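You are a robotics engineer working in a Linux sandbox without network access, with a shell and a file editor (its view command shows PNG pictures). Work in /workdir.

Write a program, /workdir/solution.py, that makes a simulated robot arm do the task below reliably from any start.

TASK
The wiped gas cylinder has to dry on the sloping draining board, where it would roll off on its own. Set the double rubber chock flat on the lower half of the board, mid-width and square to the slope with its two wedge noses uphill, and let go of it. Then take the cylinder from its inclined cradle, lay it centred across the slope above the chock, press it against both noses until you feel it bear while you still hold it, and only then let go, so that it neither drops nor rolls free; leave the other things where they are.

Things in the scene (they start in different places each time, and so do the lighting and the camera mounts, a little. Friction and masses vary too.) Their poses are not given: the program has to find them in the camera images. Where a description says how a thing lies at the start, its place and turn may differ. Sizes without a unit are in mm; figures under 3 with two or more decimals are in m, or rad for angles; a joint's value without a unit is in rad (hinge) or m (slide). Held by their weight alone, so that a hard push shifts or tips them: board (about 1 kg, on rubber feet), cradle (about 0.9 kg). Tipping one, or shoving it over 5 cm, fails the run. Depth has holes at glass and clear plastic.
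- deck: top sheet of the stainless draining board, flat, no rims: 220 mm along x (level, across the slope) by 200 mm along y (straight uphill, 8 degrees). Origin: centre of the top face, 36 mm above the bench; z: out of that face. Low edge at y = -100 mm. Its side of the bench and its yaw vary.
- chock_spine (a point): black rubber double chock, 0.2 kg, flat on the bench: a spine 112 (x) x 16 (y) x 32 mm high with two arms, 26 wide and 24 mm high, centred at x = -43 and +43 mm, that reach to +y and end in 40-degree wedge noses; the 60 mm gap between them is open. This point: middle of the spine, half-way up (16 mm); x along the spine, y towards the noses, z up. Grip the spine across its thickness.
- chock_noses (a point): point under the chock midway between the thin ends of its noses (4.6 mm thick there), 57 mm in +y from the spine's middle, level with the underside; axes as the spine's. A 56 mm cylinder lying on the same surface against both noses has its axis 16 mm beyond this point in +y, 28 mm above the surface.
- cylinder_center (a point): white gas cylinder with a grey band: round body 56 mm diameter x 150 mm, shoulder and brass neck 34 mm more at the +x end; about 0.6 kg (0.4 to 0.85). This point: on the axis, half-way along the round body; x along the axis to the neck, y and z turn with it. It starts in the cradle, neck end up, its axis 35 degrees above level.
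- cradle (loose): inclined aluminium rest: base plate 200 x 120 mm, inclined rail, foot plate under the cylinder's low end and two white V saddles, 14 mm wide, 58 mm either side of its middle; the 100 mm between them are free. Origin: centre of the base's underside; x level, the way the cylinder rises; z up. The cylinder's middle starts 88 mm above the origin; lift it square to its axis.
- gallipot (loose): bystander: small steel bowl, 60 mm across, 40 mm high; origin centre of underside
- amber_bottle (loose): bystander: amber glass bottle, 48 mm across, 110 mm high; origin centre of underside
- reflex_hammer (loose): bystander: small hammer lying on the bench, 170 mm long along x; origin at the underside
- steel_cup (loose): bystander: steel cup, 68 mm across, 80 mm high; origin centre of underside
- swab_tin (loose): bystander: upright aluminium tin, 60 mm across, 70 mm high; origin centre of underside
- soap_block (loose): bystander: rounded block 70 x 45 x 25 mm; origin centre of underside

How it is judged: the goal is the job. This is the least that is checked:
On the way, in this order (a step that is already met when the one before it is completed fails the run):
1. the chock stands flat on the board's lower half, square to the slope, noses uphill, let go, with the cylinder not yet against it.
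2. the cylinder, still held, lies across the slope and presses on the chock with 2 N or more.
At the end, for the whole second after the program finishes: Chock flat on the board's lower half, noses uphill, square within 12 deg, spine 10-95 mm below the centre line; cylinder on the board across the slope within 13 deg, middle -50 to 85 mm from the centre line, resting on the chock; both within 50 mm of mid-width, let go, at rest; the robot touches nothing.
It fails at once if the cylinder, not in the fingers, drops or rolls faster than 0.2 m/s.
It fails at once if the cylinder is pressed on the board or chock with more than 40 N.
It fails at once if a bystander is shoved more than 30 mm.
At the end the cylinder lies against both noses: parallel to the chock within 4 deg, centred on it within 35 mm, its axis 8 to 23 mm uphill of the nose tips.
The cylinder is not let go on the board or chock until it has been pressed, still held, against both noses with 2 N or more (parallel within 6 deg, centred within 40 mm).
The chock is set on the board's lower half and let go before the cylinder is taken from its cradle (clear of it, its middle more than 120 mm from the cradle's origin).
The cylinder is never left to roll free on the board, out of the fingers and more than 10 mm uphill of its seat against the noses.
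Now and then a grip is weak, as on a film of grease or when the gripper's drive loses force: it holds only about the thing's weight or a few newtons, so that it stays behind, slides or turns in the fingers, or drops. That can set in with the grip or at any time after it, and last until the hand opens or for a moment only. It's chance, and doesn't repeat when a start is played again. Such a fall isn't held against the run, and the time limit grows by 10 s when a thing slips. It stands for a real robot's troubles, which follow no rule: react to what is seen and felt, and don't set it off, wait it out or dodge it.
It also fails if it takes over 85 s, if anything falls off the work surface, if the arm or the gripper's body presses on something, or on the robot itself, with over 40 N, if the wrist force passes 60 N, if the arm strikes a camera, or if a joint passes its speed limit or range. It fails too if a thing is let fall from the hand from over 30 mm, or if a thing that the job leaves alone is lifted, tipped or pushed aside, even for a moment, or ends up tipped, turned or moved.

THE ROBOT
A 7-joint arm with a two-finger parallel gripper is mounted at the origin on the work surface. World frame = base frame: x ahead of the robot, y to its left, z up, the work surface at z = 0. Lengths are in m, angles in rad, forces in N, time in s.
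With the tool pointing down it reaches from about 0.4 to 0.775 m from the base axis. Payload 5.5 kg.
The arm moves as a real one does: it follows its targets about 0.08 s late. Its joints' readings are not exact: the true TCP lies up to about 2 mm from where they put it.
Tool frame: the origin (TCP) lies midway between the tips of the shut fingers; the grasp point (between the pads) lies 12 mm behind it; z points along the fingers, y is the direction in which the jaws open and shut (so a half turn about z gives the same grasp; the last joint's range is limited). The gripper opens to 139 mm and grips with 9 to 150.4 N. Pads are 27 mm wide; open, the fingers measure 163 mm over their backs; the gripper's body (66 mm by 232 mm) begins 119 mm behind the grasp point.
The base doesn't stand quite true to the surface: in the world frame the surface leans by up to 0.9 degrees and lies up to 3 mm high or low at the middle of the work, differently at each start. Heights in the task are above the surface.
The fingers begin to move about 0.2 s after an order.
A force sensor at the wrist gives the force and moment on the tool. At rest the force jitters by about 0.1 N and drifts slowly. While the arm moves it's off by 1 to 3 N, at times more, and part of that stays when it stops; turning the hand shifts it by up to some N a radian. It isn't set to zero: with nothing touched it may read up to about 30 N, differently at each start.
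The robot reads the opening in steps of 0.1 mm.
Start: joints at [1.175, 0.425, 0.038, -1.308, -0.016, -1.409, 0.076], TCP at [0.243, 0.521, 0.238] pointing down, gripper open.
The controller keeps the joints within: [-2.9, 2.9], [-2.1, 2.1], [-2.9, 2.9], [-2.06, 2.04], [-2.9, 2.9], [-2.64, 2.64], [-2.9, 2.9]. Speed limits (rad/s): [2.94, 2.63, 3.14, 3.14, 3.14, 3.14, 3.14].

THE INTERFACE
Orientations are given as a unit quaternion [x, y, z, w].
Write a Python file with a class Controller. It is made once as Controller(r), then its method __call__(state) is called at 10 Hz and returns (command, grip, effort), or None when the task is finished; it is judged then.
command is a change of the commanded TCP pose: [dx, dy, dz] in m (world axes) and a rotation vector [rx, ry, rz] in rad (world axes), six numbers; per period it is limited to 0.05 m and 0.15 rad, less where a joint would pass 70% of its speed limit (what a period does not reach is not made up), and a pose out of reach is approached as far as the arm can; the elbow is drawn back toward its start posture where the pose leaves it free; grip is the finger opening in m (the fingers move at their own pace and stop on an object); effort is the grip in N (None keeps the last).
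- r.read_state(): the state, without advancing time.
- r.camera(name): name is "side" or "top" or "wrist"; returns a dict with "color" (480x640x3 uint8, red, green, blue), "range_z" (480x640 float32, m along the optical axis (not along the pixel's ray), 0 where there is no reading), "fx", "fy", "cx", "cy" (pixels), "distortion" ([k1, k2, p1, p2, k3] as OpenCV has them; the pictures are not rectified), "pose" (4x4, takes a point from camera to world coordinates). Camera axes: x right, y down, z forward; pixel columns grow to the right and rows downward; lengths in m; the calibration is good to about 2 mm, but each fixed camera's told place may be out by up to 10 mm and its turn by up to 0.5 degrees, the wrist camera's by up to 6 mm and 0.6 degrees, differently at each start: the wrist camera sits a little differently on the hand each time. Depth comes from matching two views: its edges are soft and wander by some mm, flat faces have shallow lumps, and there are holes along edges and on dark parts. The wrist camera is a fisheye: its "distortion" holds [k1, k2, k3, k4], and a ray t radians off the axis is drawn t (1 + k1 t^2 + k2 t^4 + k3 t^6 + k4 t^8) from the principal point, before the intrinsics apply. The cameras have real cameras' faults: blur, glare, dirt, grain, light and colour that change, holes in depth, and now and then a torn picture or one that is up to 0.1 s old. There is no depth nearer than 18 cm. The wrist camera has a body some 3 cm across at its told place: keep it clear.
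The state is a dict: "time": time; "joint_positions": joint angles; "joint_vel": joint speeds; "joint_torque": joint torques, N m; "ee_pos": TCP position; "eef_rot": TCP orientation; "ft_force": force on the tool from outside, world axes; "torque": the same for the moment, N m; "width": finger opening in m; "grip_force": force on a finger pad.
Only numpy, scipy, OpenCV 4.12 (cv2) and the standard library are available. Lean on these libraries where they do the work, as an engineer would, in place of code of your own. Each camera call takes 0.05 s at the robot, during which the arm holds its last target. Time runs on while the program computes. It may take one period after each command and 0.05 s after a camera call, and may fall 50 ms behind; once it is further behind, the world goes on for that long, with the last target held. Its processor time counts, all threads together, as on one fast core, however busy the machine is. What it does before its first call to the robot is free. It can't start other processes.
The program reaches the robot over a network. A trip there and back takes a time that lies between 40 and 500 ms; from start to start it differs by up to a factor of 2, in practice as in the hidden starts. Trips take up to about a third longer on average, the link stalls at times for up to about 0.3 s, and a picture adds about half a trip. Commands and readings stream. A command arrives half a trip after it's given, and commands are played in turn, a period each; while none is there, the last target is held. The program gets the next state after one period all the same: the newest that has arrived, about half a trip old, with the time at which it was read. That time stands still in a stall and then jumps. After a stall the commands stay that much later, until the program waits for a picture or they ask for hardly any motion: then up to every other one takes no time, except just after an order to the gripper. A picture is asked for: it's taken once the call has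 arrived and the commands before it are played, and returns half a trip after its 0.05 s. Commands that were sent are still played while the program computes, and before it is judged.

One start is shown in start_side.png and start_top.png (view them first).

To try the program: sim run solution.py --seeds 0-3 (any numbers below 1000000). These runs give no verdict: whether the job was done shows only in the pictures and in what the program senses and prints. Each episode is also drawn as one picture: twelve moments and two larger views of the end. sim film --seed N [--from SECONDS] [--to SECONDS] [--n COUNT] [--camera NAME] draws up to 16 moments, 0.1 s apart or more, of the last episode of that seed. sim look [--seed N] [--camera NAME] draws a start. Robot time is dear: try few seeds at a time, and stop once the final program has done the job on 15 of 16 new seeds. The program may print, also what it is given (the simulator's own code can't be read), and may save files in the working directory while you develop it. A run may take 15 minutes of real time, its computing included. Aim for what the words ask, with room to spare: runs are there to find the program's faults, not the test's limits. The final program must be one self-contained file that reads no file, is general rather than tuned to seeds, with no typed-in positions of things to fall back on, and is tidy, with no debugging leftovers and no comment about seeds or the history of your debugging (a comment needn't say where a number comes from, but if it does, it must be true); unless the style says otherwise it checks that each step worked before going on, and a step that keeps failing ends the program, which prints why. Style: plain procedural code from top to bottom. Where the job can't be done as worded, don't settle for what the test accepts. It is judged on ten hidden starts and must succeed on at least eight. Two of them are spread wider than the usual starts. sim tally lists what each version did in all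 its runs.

View /workdir/start_side.png

View /workdir/start_top.png

```bash
cd /workdir; ls -la; sim --help; sim run --help; sim look --help; sim film --help; nproc; python3 -c "import matplotlib; print(matplotlib.__version__)"; python3 -V
```

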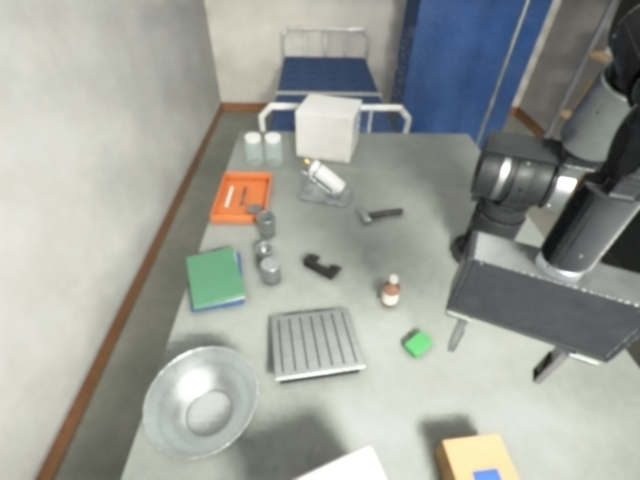

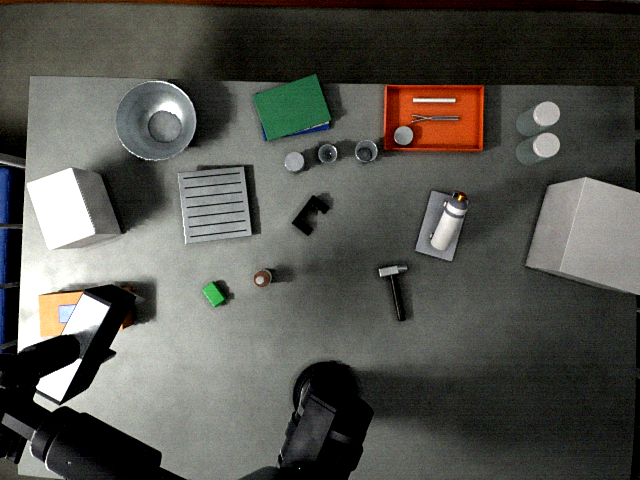

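```text
total 856
drwxr-xr-x  3 agent agent   4096 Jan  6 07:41 .
drwxr-xr-x 23 root  root    4096 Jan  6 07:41 ..
drwxr-xr-x  2 agent agent   4096 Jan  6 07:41 pics
-rw-r--r--  1 agent agent 343517 Jan  1  1970 start_side.png
-rw-r--r--  1 agent agent 519737 Jan  1  1970 start_top.png
usage: sim [-h] {run,look,film,tally} ...

positional arguments:
  {run,look,film,tally}

options:
  -h, --help            show this help message and exit
usage: sim run [-h] [--seeds SEEDS] [--film] program

positional arguments:
  program

options:
  -h, --help     show this help message and exit
  --seeds SEEDS
  --film
usage: sim look [-h] [--seed SEED] [--camera CAMERA]

options:
  -h, --help       show this help message and exit
  --seed SEED
  --camera CAMERA
usage: sim film [-h] [--seed SEED] [--from START] [--to STOP] [--n N]
                [--camera CAMERA]

options:
  -h, --help       show this help message and exit
  --seed SEED
  --from START
  --to STOP
  --n N
  --camera CAMERA
4
Python 3.13.15
Traceback (most recent call last):
  File "<string>", line 1, in <module>
    import matplotlib; print(matplotlib.__version__)
    ^^^^^^^^^^^^^^^^^
ModuleNotFoundError: No module named 'matplotlib'
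```

```bash
cd /workdir; mkdir -p data dev; cat > dev/dump.py <<'E'
import numpy as np, pickle, time, os
class Controller:
    def __init__(s, r):
        s.r=r; s.n=0
    def __call__(s, st):
        d={'state':st}
        for n in ('top','side','wrist'):
            d[n]=s.r.camera(n); print(n, s.r.read_state()['time'])
        d['top2']=s.r.camera('top')
        k=len(os.listdir('/workdir/data'))
        pickle.dump(d,open('/workdir/data/d%d_%d.pkl'%(k,os.getpid()),'wb'))
        np.set_printoptions(precision=4,suppress=True)
        print(st)
        for n in ('top','side','wrist'): print(n,{k:v for k,v in d[n].items() if k not in('color','range_z')})
        return None
E
time sim run dev/dump.py --seeds 0-0; ls data pics; sim tally
```

```text
seed 0: ran (1.87 s)
  peaks (forces smoothed over 0.04 s; joint_speed as a share of its limit): {'wrist_N': 0.06, 'joint_speed': 0.0}
  printed:
    top 0.1083
    side 0.2583
    wrist 0.4
    {'time': 0.0, 'joint_positions': array([ 1.1746,  0.4248,  0.0377, -1.309 , -0.0155, -1.4088,  0.0764]), 'joint_vel': array([-0.0013, -0.0006, -0.0012,  0.    ,  0.0006,  0.0016,  0.0002]), 'joint_torque': array([ -0.1174, -73.271 ,  -3.2145,  25.7126,  -1.8827,  -0.0651,
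             0.0049]), 'ee_pos': array([0.2425, 0.521 , 0.2382]), 'eef_rot': array([ 0.8432,  0.5375, -0.0003,  0.0001]), 'ft_force': array([  6.638 ,  12.9445, -21.6939]), 'torque': array([ 0.3042, -0.3848, -0.1377]), 'grip_force': 0.0, 'width': 0.138719}
    top {'fx': 478.3, 'fy': 478.3, 'cx': 323.5, 'cy': 212.7, 'distortion': array([ 0.16, -0.22,  0.  ,  0.  ,  0.  ]), 'pose': array([[-0.0102, -0.9982,  0.0595,  0.4718],
           [-0.9999,  0.0106,  0.0066, -0.0243],
           [-0.0072, -0.0594, -0.9982,  1.4986],
           [ 0.    ,  0.    ,  0.    ,  1.    ]])}
    side {'fx': 350.08, 'fy': 350.08, 'cx': 318.3, 'cy': 240.22, 'distortion': array([0., 0., 0., 0., 0.]), 'pose': array([[-0.9998, -0.0101, -0.0184,  0.5761],
           [ 0.0073,  0.6531, -0.7572,  0.8517],
           [ 0.0196, -0.7572, -0.6529,  0.8228],
           [ 0.    ,  0.    ,  0.    ,  1.    ]])}
    wrist {'fx': 419.3, 'fy': 419.0, 'cx': 319.5, 'cy': 239.5, 'distortion': array([-0.012,  0.   ,  0.   ,  0.   ]), 'pose': array([[ 0.9066, -0.4124, -0.0901,  0.2915],
           [-0.4221, -0.8858, -0.193 ,  0.5832],
           [-0.0002,  0.213 , -0.977 ,  0.479 ],
           [ 0.    ,  0.    ,  0.    ,  1.    ]])}
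1 run
data:
d0_862.pkl

pics:
version 1, dev/dump.py: 1 runs, on seeds 0; peak wrist force 0 N, highest fall 0 mm, largest shift of a thing to be left alone 0 mm
The program as it stands hasn't run.

real	0m4.190s
user	0m0.023s
sys	0m0.004s
```

```bash
cd /workdir; mv data/d0* data/s0.pkl; sed -i "s/^        print(st)//; s/^        for n in ('top','side','wrist'): print.*//" dev/dump.py; for s in 1 2 3 4 5 6 7 8 9 10 11; do sim run dev/dump.py --seeds $s-$s | tr '\n' ' '; echo; mv data/d* data/s$s.pkl; done; ls pics
cat > dev/mont.py <<'E'
import pickle,cv2,numpy as np
for cam in('top','side'):
  ims=[pickle.load(open(f'data/s{i}.pkl','rb'))[cam]['color'][...,::-1] for i in range(12)]
  cv2.imwrite(f'pics/m_{cam}.png',np.vstack([np.hstack(ims[i:i+3]) for i in range(0,12,3)]))
E
python3 dev/mont.py
```

View /workdir/pics/m_top.png

```text
seed 1: ran (1.92 s)   peaks (forces smoothed over 0.04 s; joint_speed as a share of its limit): {'wrist_N': 0.03, 'joint_speed': 0.0}   printed:     top 0.125     side 0.2833     wrist 0.4417 1 run 
seed 2: ran (1.94 s)   peaks (forces smoothed over 0.04 s; joint_speed as a share of its limit): {'wrist_N': 0.04, 'joint_speed': 0.0}   printed:     top 0.125     side 0.2833     wrist 0.45 1 run 
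seed 3: ran (1.89 s)   peaks (forces smoothed over 0.04 s; joint_speed as a share of its limit): {'wrist_N': 0.04, 'joint_speed': 0.0}   printed:     top 0.1167     side 0.2583     wrist 0.4083 1 run 
seed 4: ran (1.98 s)   peaks (forces smoothed over 0.04 s; joint_speed as a share of its limit): {'wrist_N': 0.08, 'joint_speed': 0.0}   printed:     top 0.1333     side 0.3083     wrist 0.475 1 run 
seed 5: ran (1.9 s)   peaks (forces smoothed over 0.04 s; joint_speed as a share of its limit): {'wrist_N': 0.05, 'joint_speed': 0.0}   printed:     top 0.1167     side 0.2667     wrist 0.4167 1 run 
seed 6: ran (1.83 s)   peaks (forces smoothed over 0.04 s; joint_speed as a share of its limit): {'wrist_N': 0.05, 'joint_speed': 0.0}   printed:     top 0.1083     side 0.2417     wrist 0.375 1 run 
seed 7: ran (2.02 s)   peaks (forces smoothed over 0.04 s; joint_speed as a share of its limit): {'wrist_N': 0.05, 'joint_speed': 0.0}   printed:     top 0.1417     side 0.3167     wrist 0.5 1 run 
seed 8: ran (1.95 s)   peaks (forces smoothed over 0.04 s; joint_speed as a share of its limit): {'wrist_N': 0.06, 'joint_speed': 0.0}   printed:     top 0.1333     side 0.2917     wrist 0.45 1 run 
seed 9: ran (1.93 s)   peaks (forces smoothed over 0.04 s; joint_speed as a share of its limit): {'wrist_N': 0.04, 'joint_speed': 0.0}   printed:     top 0.125     side 0.2833     wrist 0.4417 1 run 
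seed 10: ran (1.9 s)   peaks (forces smoothed over 0.04 s; joint_speed as a share of its limit): {'wrist_N': 0.04, 'joint_speed': 0.0}   printed:     top 0.1167     side 0.2667     wrist 0.4167 1 run 
seed 11: ran (1.99 s)   peaks (forces smoothed over 0.04 s; joint_speed as a share of its limit): {'wrist_N': 0.03, 'joint_speed': 0.0}   printed:     top 0.1333     side 0.3     wrist 0.4833 1 run
```

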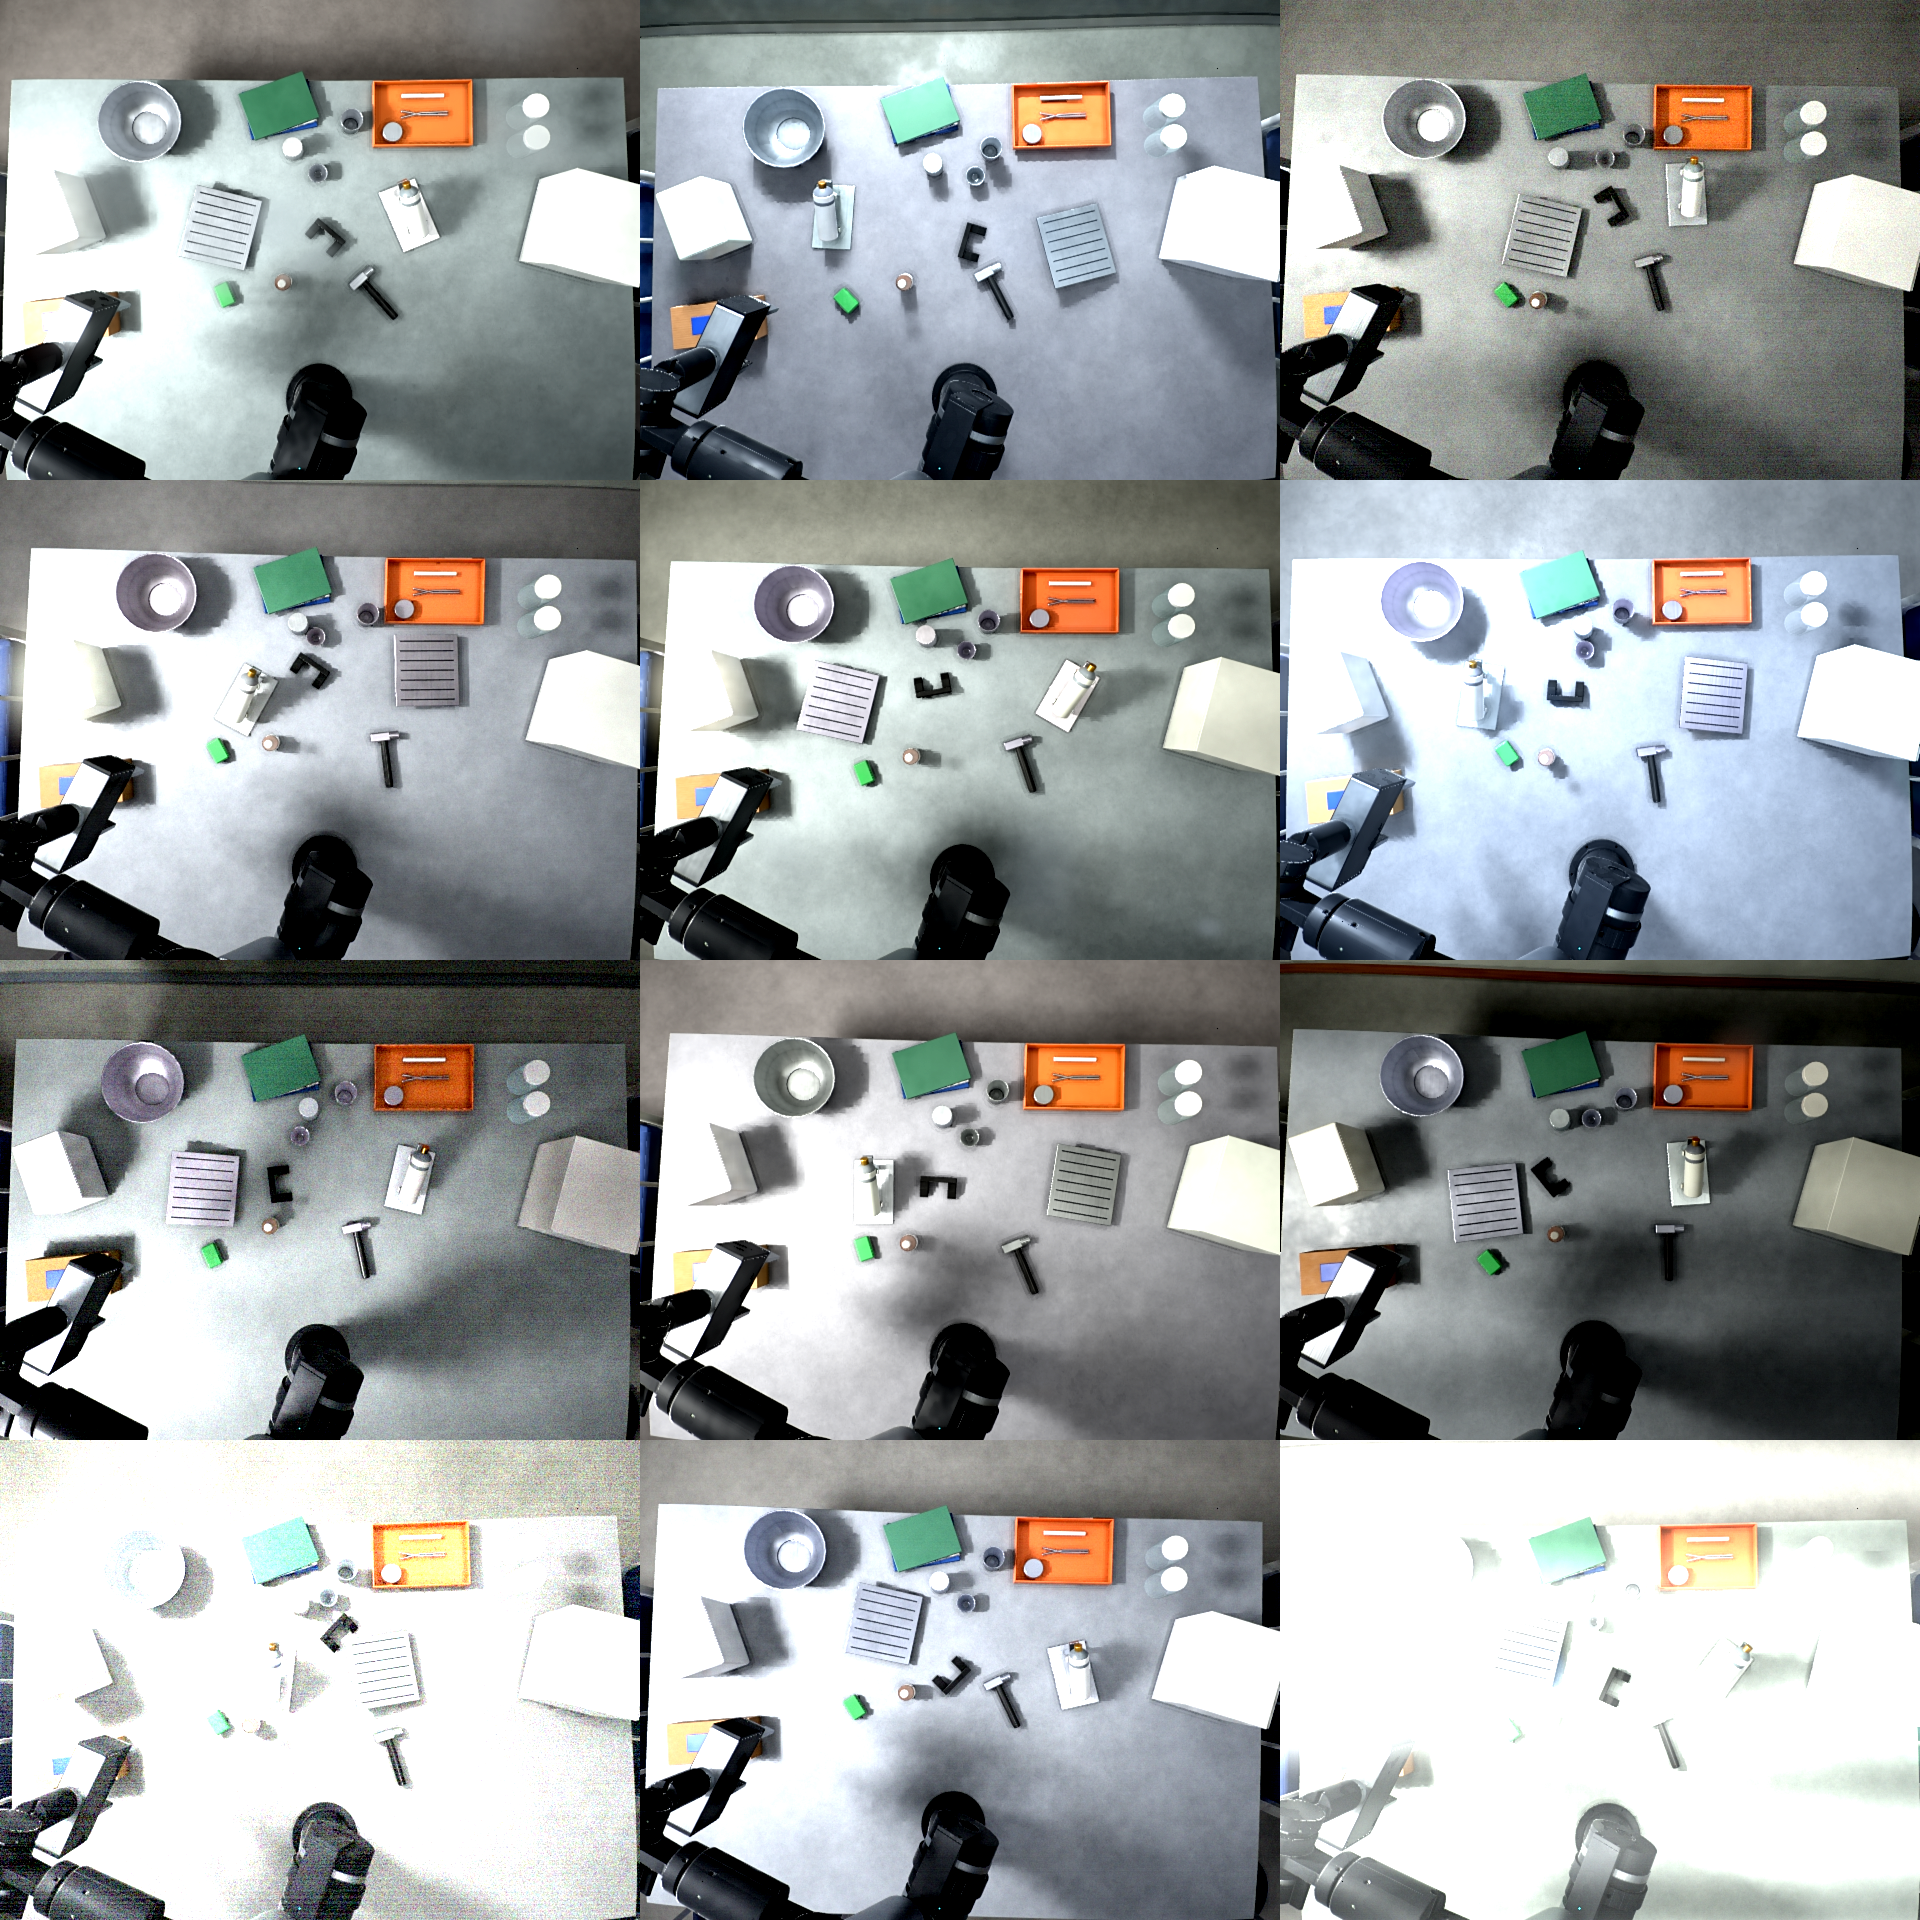

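```bash
cd /workdir; cat > dev/util.py <<'E'
import pickle,cv2,numpy as np
def rays(c):
    u,v=np.meshgrid(np.arange(640.),np.arange(480.))
    p=np.stack([u,v],-1).reshape(-1,1,2)
    K=np.array([[c['fx'],0,c['cx']],[0,c['fy'],c['cy']],[0,0,1]])
    d=np.asarray(c['distortion'],float)
    n=cv2.fisheye.undistortPoints(p,K,d) if len(d)==4 else cv2.undistortPoints(p,K,d)
    return np.concatenate([n.reshape(480,640,2),np.ones((480,640,1))],-1)
def cloud(c):
    P=rays(c)*c['range_z'][...,None]
    P=P@c['pose'][:3,:3].T+c['pose'][:3,3]
    P[c['range_z']<=0]=np.nan
    return P
def hcol(z,lo=-0.01,hi=0.15):
    im=cv2.applyColorMap(np.clip(np.nan_to_num((z-lo)/(hi-lo))*255,0,255).astype(np.uint8),cv2.COLORMAP_TURBO)
    im[np.isnan(z)]=255
    return im
E
cat > dev/m2.py <<'E'
from util import *
for cam,sl in(('top',np.s_[90:330,150:490]),('side',np.s_[130:420,160:480])):
  ims=[cv2.resize(hcol(cloud(pickle.load(open(f'data/s{i}.pkl','rb'))[cam])[...,2])[sl],None,fx=2,fy=2,interpolation=0) for i in range(12)]
  cv2.imwrite(f'pics/h_{cam}.png',np.vstack([np.hstack(ims[i:i+3]) for i in range(0,12,3)]))
d=pickle.load(open(f'data/s0.pkl','rb'))['wrist']
cv2.imwrite('pics/w.png',np.hstack([d['color'][...,::-1],hcol(cloud(d)[...,2])]))
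E
python3 dev/m2.py
```

View /workdir/pics/h_top.png

View /workdir/pics/h_side.png

View /workdir/pics/w.png

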